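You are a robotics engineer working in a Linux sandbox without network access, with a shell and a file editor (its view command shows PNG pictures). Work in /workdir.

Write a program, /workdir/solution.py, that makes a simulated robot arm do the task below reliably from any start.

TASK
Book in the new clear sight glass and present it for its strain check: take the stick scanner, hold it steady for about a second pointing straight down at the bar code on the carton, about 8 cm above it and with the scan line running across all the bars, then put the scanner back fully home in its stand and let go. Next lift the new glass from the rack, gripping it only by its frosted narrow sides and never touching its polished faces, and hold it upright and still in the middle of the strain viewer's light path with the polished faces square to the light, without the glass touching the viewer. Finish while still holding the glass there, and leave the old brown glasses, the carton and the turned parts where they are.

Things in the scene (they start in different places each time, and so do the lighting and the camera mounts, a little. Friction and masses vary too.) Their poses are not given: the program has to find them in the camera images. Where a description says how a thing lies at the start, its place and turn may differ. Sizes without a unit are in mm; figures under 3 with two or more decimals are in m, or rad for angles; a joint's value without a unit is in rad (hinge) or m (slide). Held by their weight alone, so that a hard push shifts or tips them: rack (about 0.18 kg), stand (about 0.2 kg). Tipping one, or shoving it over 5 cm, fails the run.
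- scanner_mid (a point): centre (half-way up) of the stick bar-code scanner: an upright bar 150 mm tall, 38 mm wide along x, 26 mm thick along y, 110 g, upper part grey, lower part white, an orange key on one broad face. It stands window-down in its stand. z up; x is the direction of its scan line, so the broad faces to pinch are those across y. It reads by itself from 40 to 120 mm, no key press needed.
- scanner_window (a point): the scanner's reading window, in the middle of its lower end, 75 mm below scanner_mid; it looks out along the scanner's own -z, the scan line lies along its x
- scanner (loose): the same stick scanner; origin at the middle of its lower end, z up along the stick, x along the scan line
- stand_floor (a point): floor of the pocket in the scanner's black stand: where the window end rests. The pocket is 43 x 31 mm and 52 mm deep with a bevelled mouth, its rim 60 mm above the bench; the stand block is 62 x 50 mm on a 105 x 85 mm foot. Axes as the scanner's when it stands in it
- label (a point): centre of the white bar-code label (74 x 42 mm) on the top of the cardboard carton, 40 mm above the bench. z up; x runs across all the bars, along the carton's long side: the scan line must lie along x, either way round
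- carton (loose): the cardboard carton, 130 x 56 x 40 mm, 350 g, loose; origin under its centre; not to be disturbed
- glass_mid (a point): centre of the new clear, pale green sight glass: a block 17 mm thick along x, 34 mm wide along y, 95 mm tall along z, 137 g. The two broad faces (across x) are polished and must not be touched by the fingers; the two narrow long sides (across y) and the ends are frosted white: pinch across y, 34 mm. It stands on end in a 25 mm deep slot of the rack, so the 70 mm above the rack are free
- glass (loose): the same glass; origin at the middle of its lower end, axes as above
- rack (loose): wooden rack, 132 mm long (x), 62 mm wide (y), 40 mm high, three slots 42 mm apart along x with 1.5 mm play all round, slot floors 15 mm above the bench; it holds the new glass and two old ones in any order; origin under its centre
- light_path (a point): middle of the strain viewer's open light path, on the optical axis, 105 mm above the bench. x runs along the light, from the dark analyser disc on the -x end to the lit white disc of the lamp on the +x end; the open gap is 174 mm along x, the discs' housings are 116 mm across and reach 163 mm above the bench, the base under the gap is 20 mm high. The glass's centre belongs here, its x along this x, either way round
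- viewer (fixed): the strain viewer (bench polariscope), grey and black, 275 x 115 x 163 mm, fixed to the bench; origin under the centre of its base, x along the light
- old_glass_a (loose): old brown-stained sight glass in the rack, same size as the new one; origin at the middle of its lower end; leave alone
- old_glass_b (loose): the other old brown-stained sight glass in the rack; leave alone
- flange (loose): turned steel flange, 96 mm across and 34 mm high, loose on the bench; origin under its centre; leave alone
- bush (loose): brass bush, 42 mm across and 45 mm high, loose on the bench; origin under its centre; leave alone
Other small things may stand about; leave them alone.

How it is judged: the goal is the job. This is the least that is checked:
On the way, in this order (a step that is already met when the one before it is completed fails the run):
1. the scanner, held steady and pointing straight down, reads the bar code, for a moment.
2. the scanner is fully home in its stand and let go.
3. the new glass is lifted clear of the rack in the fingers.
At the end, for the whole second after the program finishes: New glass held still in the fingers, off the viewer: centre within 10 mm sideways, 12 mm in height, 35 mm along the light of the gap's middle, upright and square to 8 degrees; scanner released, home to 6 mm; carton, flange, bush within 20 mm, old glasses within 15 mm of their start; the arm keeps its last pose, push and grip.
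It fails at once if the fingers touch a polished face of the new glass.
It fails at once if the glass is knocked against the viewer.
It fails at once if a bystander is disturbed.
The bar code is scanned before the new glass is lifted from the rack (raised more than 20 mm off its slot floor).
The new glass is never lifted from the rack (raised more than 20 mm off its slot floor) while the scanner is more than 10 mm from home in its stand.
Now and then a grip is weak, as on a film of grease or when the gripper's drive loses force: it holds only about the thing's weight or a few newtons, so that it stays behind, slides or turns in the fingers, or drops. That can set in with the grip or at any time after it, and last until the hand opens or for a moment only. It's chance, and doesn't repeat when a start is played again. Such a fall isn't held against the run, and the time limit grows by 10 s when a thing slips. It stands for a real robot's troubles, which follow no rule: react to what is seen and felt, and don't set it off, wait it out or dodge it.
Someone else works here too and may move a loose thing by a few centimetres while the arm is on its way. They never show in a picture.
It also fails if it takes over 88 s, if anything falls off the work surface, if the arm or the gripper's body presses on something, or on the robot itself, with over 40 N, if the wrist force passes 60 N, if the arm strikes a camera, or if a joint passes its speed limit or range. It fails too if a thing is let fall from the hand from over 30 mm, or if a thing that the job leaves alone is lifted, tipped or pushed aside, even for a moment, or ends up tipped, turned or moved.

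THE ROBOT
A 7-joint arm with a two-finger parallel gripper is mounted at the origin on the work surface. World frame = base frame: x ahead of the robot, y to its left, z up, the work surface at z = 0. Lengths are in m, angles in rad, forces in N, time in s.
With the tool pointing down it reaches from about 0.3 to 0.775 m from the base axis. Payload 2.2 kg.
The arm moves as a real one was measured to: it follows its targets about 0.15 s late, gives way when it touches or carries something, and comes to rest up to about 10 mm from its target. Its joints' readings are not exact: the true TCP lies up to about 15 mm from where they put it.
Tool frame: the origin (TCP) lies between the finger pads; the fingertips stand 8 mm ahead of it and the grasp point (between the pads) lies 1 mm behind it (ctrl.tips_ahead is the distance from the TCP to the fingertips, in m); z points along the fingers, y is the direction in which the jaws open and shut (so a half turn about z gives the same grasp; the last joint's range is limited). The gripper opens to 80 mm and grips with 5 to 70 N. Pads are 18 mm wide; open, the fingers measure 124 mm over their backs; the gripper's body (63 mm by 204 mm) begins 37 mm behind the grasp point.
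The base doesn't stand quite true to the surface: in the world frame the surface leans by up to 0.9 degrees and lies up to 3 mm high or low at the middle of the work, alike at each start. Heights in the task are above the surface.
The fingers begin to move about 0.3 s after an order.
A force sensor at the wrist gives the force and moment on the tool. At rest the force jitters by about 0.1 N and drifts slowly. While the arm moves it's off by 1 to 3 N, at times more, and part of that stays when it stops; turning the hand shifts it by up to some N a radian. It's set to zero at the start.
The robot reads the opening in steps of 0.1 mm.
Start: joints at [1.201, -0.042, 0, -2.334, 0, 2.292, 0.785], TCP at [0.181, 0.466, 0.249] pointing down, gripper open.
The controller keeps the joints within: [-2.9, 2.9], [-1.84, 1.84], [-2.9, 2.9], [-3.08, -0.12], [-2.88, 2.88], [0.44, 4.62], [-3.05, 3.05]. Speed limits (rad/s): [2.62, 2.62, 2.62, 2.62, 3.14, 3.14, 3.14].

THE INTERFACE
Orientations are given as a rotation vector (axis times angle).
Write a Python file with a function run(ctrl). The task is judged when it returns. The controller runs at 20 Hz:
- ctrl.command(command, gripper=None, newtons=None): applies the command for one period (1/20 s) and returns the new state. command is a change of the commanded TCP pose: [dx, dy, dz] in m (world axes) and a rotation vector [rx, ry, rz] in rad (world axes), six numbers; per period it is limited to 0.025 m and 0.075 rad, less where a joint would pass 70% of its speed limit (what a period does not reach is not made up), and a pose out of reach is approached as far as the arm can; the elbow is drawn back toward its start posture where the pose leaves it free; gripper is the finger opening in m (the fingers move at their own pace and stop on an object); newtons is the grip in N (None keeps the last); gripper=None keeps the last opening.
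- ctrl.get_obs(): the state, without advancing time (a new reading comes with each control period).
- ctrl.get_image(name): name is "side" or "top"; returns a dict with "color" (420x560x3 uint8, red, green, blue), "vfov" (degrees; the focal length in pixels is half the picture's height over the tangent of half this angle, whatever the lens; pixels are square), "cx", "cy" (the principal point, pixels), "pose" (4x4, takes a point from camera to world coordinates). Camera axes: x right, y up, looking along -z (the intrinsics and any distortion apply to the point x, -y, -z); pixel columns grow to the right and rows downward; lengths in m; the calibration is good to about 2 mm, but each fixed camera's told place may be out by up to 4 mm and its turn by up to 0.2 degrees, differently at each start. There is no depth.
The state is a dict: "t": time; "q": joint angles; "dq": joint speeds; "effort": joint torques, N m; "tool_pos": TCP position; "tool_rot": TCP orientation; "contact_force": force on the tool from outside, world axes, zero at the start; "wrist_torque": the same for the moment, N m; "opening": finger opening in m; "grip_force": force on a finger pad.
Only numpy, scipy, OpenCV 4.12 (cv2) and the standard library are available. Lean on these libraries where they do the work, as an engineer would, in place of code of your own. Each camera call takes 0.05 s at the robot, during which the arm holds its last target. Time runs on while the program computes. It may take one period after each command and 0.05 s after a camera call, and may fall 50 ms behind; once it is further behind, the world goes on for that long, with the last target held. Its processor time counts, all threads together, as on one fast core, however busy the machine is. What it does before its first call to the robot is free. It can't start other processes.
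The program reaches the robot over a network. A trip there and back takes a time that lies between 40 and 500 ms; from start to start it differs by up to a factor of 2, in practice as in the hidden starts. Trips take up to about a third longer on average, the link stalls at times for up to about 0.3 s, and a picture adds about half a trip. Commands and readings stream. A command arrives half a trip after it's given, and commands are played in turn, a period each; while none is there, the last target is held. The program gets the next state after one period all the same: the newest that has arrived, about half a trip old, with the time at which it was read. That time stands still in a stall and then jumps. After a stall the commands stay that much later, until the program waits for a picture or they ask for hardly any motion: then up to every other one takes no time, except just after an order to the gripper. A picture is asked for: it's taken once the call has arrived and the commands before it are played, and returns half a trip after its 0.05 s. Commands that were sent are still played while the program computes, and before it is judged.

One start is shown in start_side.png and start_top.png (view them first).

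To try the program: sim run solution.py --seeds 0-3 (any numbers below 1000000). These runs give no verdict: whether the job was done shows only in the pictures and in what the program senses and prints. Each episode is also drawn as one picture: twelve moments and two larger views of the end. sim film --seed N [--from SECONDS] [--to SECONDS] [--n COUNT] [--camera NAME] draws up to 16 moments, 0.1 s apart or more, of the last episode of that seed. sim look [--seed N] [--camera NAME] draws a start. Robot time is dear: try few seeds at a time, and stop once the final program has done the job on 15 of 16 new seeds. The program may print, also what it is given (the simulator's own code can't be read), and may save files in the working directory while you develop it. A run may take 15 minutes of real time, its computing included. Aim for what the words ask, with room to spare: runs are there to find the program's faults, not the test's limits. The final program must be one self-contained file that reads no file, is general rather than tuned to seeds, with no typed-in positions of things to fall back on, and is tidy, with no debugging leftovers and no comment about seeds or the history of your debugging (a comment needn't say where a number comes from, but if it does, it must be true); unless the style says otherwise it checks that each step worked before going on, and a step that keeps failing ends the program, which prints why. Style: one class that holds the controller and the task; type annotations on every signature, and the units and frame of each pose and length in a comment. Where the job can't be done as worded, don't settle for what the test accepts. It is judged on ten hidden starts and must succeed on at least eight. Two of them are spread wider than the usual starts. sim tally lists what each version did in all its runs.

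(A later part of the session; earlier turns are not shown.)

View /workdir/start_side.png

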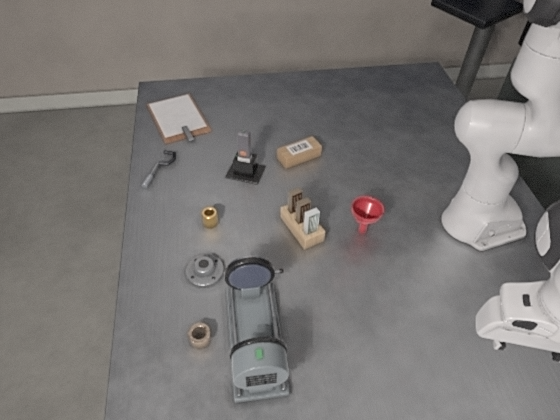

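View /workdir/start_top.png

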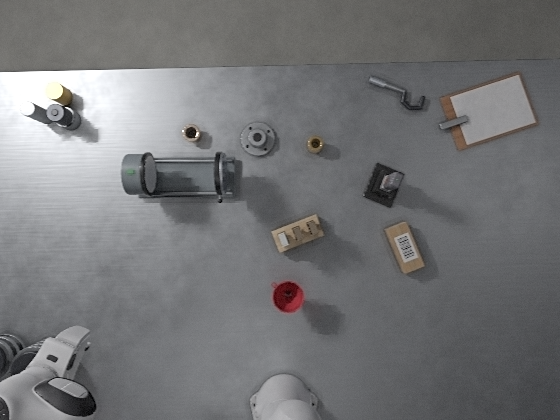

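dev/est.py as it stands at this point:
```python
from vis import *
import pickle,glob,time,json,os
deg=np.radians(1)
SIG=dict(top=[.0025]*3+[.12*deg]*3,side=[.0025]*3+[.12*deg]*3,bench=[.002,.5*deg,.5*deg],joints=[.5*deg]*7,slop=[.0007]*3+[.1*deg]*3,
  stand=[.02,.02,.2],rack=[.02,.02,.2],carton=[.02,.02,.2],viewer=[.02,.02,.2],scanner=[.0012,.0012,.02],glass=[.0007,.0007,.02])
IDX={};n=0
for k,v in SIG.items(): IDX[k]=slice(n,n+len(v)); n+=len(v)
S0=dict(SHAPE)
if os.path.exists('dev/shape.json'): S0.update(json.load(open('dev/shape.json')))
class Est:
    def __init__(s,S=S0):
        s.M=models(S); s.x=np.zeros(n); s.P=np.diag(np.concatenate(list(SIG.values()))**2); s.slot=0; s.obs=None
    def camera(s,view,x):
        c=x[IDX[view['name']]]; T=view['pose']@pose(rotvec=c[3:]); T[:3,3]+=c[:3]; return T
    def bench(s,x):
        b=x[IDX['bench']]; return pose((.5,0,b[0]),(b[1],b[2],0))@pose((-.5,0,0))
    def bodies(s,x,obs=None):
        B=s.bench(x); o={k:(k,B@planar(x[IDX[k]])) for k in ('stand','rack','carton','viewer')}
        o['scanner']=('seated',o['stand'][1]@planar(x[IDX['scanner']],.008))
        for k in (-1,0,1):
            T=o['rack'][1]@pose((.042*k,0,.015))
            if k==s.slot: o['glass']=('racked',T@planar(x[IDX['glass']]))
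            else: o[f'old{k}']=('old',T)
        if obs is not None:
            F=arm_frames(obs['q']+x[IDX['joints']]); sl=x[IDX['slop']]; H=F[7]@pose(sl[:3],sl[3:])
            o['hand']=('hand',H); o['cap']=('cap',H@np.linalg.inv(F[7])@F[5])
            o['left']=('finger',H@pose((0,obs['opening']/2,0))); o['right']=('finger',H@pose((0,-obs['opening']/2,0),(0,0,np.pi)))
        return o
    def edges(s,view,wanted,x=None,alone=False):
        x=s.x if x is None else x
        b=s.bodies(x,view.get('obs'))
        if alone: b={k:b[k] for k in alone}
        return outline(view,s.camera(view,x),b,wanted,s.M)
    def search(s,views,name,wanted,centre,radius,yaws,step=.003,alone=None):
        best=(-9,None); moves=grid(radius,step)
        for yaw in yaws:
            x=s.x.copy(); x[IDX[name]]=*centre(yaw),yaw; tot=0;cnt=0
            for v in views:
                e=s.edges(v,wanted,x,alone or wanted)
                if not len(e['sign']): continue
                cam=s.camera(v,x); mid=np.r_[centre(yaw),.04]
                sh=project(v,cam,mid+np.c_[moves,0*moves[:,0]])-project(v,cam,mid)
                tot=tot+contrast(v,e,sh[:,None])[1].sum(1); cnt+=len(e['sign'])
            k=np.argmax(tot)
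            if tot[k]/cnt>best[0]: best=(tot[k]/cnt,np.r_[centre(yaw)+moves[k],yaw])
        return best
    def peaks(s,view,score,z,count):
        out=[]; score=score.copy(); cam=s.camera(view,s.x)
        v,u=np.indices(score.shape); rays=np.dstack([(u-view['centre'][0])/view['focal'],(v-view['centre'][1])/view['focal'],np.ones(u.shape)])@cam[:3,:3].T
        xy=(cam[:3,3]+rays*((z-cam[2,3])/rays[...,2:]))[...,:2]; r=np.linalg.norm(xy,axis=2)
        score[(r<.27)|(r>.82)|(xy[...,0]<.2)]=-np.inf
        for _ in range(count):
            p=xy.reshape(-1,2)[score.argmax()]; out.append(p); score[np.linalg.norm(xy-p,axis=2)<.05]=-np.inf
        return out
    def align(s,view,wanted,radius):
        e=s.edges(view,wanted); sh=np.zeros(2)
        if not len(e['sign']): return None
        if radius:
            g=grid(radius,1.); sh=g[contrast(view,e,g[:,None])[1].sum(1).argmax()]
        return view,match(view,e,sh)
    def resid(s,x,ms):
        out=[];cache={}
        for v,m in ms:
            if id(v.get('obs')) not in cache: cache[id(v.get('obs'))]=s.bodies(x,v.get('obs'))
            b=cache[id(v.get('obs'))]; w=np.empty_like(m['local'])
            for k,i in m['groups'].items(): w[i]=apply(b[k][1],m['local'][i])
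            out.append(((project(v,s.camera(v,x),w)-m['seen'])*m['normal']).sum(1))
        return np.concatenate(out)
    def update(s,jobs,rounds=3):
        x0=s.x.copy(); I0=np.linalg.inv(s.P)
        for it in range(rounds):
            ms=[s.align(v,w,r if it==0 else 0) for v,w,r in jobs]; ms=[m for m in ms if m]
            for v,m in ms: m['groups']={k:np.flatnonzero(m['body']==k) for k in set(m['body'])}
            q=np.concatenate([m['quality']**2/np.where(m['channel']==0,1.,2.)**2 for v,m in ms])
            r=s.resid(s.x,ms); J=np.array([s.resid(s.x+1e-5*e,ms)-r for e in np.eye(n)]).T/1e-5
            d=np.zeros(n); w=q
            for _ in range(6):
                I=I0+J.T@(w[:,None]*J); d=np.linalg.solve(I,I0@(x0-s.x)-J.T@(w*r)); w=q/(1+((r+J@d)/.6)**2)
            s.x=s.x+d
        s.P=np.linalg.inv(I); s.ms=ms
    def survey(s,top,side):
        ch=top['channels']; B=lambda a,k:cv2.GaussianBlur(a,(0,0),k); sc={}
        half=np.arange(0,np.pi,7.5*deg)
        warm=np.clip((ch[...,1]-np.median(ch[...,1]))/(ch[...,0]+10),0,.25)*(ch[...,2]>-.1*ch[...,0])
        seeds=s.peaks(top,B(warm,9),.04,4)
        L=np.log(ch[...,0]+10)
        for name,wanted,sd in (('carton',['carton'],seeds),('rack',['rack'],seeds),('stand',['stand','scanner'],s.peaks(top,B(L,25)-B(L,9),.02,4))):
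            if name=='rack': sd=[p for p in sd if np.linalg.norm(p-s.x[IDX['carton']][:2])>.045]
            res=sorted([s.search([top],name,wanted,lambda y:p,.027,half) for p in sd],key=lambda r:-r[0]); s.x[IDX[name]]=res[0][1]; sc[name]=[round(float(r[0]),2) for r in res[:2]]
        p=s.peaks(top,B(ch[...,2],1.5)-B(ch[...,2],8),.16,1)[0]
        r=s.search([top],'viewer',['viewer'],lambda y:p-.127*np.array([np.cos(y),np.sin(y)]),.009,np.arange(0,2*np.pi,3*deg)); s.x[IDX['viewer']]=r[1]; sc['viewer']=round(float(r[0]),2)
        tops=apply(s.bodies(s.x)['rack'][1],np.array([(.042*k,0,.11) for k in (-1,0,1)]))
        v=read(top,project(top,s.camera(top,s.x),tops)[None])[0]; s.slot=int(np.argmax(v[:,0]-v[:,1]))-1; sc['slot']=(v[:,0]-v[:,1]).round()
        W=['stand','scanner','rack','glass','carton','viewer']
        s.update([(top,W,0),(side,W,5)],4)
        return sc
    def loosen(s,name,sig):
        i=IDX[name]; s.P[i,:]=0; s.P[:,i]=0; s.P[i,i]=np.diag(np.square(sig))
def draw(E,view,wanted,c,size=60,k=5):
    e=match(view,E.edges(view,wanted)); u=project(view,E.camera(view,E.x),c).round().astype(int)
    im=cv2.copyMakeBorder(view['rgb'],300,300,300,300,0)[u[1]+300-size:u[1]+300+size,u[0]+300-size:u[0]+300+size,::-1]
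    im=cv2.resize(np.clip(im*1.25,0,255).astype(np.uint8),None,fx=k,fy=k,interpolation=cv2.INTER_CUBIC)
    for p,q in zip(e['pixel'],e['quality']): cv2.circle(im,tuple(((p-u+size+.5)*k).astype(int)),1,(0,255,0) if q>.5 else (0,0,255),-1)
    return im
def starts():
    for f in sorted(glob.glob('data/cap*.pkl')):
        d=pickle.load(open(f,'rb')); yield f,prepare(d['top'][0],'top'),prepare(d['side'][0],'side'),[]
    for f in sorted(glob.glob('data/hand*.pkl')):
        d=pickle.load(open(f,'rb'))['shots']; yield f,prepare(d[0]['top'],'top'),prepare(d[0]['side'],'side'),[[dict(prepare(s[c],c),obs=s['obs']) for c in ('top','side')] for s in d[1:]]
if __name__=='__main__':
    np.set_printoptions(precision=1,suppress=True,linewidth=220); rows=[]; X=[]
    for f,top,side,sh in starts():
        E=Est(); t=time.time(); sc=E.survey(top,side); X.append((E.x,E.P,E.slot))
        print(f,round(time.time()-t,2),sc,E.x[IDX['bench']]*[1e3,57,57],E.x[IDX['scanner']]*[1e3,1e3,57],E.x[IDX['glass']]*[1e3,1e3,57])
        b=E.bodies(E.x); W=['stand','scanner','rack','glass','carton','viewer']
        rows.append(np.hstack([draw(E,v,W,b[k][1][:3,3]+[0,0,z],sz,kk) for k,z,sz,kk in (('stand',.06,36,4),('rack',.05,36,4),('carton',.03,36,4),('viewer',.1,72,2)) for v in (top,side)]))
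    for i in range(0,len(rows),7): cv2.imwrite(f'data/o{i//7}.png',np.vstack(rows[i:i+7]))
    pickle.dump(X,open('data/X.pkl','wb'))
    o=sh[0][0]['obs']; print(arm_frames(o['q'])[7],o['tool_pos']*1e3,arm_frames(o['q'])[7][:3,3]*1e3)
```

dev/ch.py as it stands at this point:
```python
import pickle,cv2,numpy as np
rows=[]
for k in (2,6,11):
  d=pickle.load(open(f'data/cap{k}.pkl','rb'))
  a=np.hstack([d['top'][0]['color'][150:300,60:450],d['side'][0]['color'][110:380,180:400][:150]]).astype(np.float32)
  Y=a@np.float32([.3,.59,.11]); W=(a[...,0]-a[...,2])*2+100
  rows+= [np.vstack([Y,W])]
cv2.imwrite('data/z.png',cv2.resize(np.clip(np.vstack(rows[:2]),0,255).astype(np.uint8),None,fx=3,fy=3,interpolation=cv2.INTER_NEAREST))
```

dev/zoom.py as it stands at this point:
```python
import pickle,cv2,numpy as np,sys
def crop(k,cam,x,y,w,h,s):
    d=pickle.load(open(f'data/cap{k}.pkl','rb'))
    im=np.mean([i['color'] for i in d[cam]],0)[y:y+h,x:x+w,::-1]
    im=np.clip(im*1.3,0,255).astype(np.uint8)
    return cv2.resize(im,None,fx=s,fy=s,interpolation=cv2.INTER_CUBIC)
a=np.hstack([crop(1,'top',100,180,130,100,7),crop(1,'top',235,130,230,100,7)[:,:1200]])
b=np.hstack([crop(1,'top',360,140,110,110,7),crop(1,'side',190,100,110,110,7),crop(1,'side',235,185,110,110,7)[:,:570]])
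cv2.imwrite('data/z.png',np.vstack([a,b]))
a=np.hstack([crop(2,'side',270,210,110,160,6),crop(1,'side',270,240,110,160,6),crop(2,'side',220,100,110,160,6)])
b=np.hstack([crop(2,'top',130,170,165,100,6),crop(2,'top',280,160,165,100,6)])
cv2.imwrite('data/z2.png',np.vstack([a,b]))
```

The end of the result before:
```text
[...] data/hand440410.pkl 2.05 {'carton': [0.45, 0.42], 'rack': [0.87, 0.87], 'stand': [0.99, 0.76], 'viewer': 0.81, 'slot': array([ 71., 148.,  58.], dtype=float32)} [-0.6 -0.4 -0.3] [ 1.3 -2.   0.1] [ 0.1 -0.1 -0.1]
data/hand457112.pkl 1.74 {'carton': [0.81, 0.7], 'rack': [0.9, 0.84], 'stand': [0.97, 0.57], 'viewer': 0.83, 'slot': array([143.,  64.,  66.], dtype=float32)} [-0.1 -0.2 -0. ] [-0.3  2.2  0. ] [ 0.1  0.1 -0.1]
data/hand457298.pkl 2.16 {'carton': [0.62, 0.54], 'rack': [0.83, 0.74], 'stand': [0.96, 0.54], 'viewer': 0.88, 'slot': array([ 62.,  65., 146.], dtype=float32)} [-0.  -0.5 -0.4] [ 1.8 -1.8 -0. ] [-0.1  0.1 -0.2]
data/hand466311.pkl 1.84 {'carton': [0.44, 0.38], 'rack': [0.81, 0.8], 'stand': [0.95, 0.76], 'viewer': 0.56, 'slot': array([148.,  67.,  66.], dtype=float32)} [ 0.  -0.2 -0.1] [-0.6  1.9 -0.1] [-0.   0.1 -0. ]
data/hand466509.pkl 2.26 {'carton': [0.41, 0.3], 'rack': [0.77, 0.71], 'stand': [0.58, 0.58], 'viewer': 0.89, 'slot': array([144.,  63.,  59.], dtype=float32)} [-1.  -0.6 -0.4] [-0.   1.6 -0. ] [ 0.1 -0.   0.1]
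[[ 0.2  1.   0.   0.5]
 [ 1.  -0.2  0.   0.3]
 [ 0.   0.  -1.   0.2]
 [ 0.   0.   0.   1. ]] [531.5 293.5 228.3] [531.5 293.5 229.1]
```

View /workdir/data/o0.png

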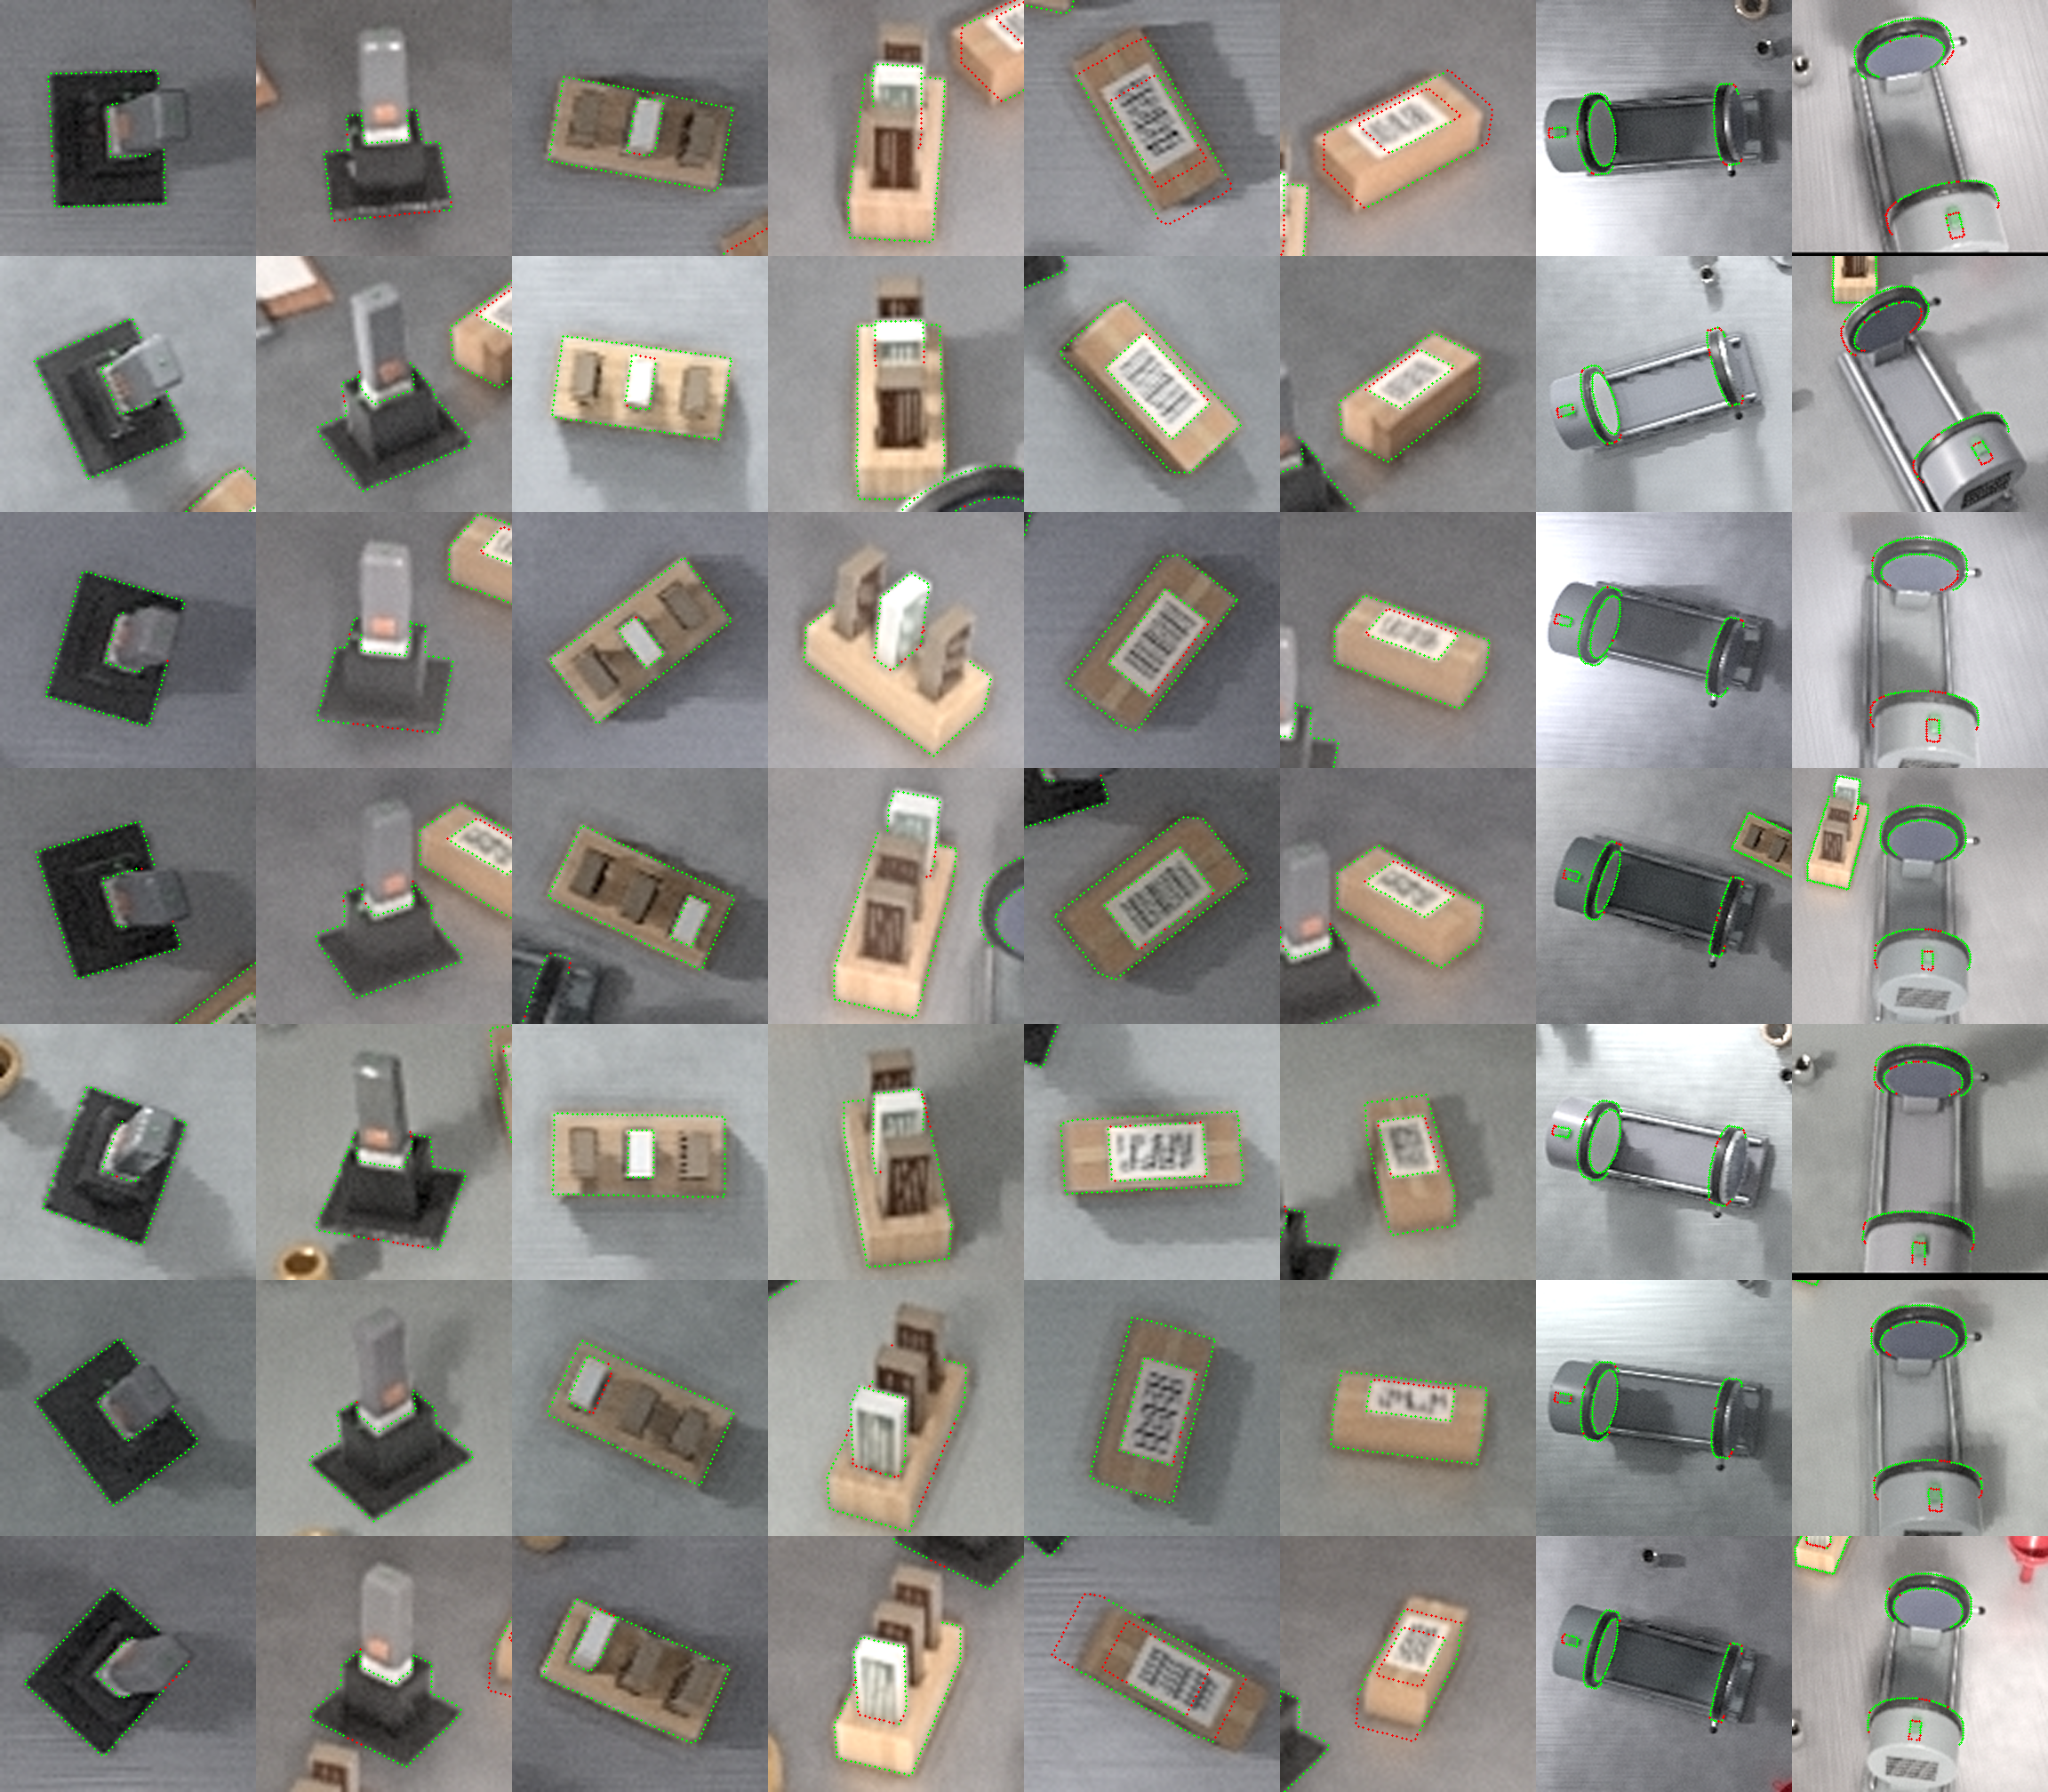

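```bash
cd /workdir; export OMP_NUM_THREADS=1; sed -i 's/\.2104/.2112/' dev/vis.py
python3 - <<'E'
s=open('dev/est.py').read()
s=s.replace("seeds=s.peaks(top,B(warm,9),.04,4)","seeds=s.peaks(top,B(cv2.morphologyEx(warm,cv2.MORPH_CLOSE,np.ones((19,19),np.uint8)),14),.04,3)")
s=s.replace("lambda y:p,.027,half","lambda y:p,.036,half")
s=s.replace("<.05]=-np.inf","<.06]=-np.inf")
s=s.replace("def draw(","""def see_hand(E,top,side):
    E.loosen('slop',SIG['slop']); E.x[IDX['slop']]=0
    E.update([(top,['cap'],8),(side,['hand','left','right'],8),(side,['cap'],8)],3)
def draw(""")
open('dev/est.py','w').write(s)
E
python3 dev/est.py | cut -c1-130
cat > dev/hv.py <<'E'
from est import *
import sys
np.set_printoptions(precision=2,suppress=True,linewidth=220)
X=pickle.load(open('data/X.pkl','rb')); rows=[]
for (f,top,side,sh),(x,P,slot) in zip(starts(),X):
    if not sh: continue
    E=Est(); E.x,E.P,E.slot=x,P,slot; r=[];r2=[]
    for t,sd in sh:
        if len(sys.argv)>1:
            p0=E.bodies(E.x,t['obs'])['hand'][1][:3,3]; see_hand(E,t,sd); H=E.bodies(E.x,t['obs'])['hand'][1]
            print('innov',(H[:3,3]-p0)*1e3,'err',(H[:3,3]-t['obs']['tool_pos'])*1e3,E.x[IDX['slop']][:3]*1e3,[round(m['quality'].mean(),2) for v,m in E.ms])
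        b=E.bodies(E.x,t['obs'])
        r.append(draw(E,sd,['hand','left','right','cap'],b['hand'][1][:3,3]+[0,0,.05],55,4)); r2.append(draw(E,t,['cap'],apply(b['cap'][1],np.array([.088,.08,0])),55,2))
    print(f,E.x[IDX['joints']]/deg)
    if len(r)==10: rows.append(np.vstack([np.hstack(r[:5]),np.hstack(r[5:]),np.hstack(r2)]))
cv2.imwrite('data/z.png',np.vstack(rows[:2]));cv2.imwrite('data/z2.png',np.vstack(rows[2:4]))
E
python3 dev/hv.py
```

View /workdir/data/z.png

```text
data/cap0.pkl 2.66 {'carton': [0.82, 0.35], 'rack': [0.85, 0.5], 'stand': [0.96, 0.5], 'viewer': 0.87, 'slot': array([ 64., 143., 
data/cap1.pkl 1.76 {'carton': [0.82, 0.49], 'rack': [0.9, 0.63], 'stand': [0.98, 0.96], 'viewer': 0.77, 'slot': array([103., 212.,
data/cap10.pkl 1.99 {'carton': [0.82, 0.41], 'rack': [0.91, 0.56], 'stand': [0.98, 0.52], 'viewer': 0.74, 'slot': array([ 71., 155
data/cap11.pkl 2.63 {'carton': [0.83, 0.7], 'rack': [0.9, 0.87], 'stand': [0.99, 0.61], 'viewer': 0.85, 'slot': array([138.,  61.,
data/cap12.pkl 2.53 {'carton': [0.76, 0.38], 'rack': [0.86, 0.58], 'stand': [0.95, 0.53], 'viewer': 0.81, 'slot': array([ 92., 198
data/cap13.pkl 2.67 {'carton': [0.79, 0.27], 'rack': [0.83, 0.57], 'stand': [0.98, 0.6], 'viewer': 0.83, 'slot': array([ 67.,  63.
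data/cap2.pkl 2.74 {'carton': [0.81, 0.34], 'rack': [0.87, 0.52], 'stand': [0.92, 0.55], 'viewer': 0.83, 'slot': array([ 63.,  62.
data/cap3.pkl 2.46 {'carton': [0.82, 0.35], 'rack': [0.89, 0.54], 'stand': [0.97, 0.51], 'viewer': 0.89, 'slot': array([ 68.,  67.
data/cap4.pkl 2.62 {'carton': [0.8, 0.39], 'rack': [0.9, 0.55], 'stand': [0.99, 0.51], 'viewer': 0.87, 'slot': array([ 65., 149., 
data/cap5.pkl 2.51 {'carton': [0.79, 0.37], 'rack': [0.86, 0.5], 'stand': [0.94, 0.63], 'viewer': 0.75, 'slot': array([ 87., 189.,
data/cap6.pkl 2.65 {'carton': [0.72, 0.28], 'rack': [0.78, 0.47], 'stand': [0.96, 0.77], 'viewer': 0.79, 'slot': array([ 64., 123.
data/cap7.pkl 2.24 {'carton': [0.83, 0.39], 'rack': [0.9, 0.46], 'stand': [0.97, 0.55], 'viewer': 0.9, 'slot': array([ 65., 153., 
data/cap8.pkl 1.97 {'carton': [0.82, 0.31], 'rack': [0.88, 0.54], 'stand': [0.98, 0.59], 'viewer': 0.87, 'slot': array([ 69.,  69.
data/cap9.pkl 2.14 {'carton': [0.81, 0.3], 'rack': [0.87, 0.51], 'stand': [0.94, 0.93], 'viewer': 0.83, 'slot': array([149.,  66.,
data/hand0.pkl 1.86 {'carton': [0.81, 0.34], 'rack': [0.87, 0.52], 'stand': [0.92, 0.55], 'viewer': 0.83, 'slot': array([ 63.,  62
data/hand440410.pkl 1.8 {'carton': [0.83, 0.36], 'rack': [0.86, 0.49], 'stand': [0.99, 0.76], 'viewer': 0.81, 'slot': array([ 71.,
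data/hand457112.pkl 2.04 {'carton': [0.8, 0.34], 'rack': [0.91, 0.57], 'stand': [0.97, 0.57], 'viewer': 0.83, 'slot': array([144.,
data/hand457298.pkl 1.73 {'carton': [0.81, 0.41], 'rack': [0.84, 0.5], 'stand': [0.96, 0.61], 'viewer': 0.88, 'slot': array([ 62.,
data/hand466311.pkl 2.26 {'carton': [0.78, 0.3], 'rack': [0.81, 0.56], 'stand': [0.95, 0.59], 'viewer': 0.56, 'slot': array([147.,
data/hand466509.pkl 1.91 {'carton': [0.75, 0.31], 'rack': [0.77, 0.52], 'stand': [0.58, 0.56], 'viewer': 0.89, 'slot': array([144.
[[ 0.2  1.   0.   0.5]
 [ 1.  -0.2  0.   0.3]
 [ 0.   0.  -1.   0.2]
 [ 0.   0.   0.   1. ]] [531.5 293.5 228.3] [531.5 293.5 228.3]
data/hand0.pkl [0. 0. 0. 0. 0. 0. 0.]
data/hand440410.pkl [0. 0. 0. 0. 0. 0. 0.]
data/hand457112.pkl [0. 0. 0. 0. 0. 0. 0.]
data/hand457298.pkl [0. 0. 0. 0. 0. 0. 0.]
data/hand466311.pkl [0. 0. 0. 0. 0. 0. 0.]
data/hand466509.pkl [0. 0. 0. 0. 0. 0. 0.]
```

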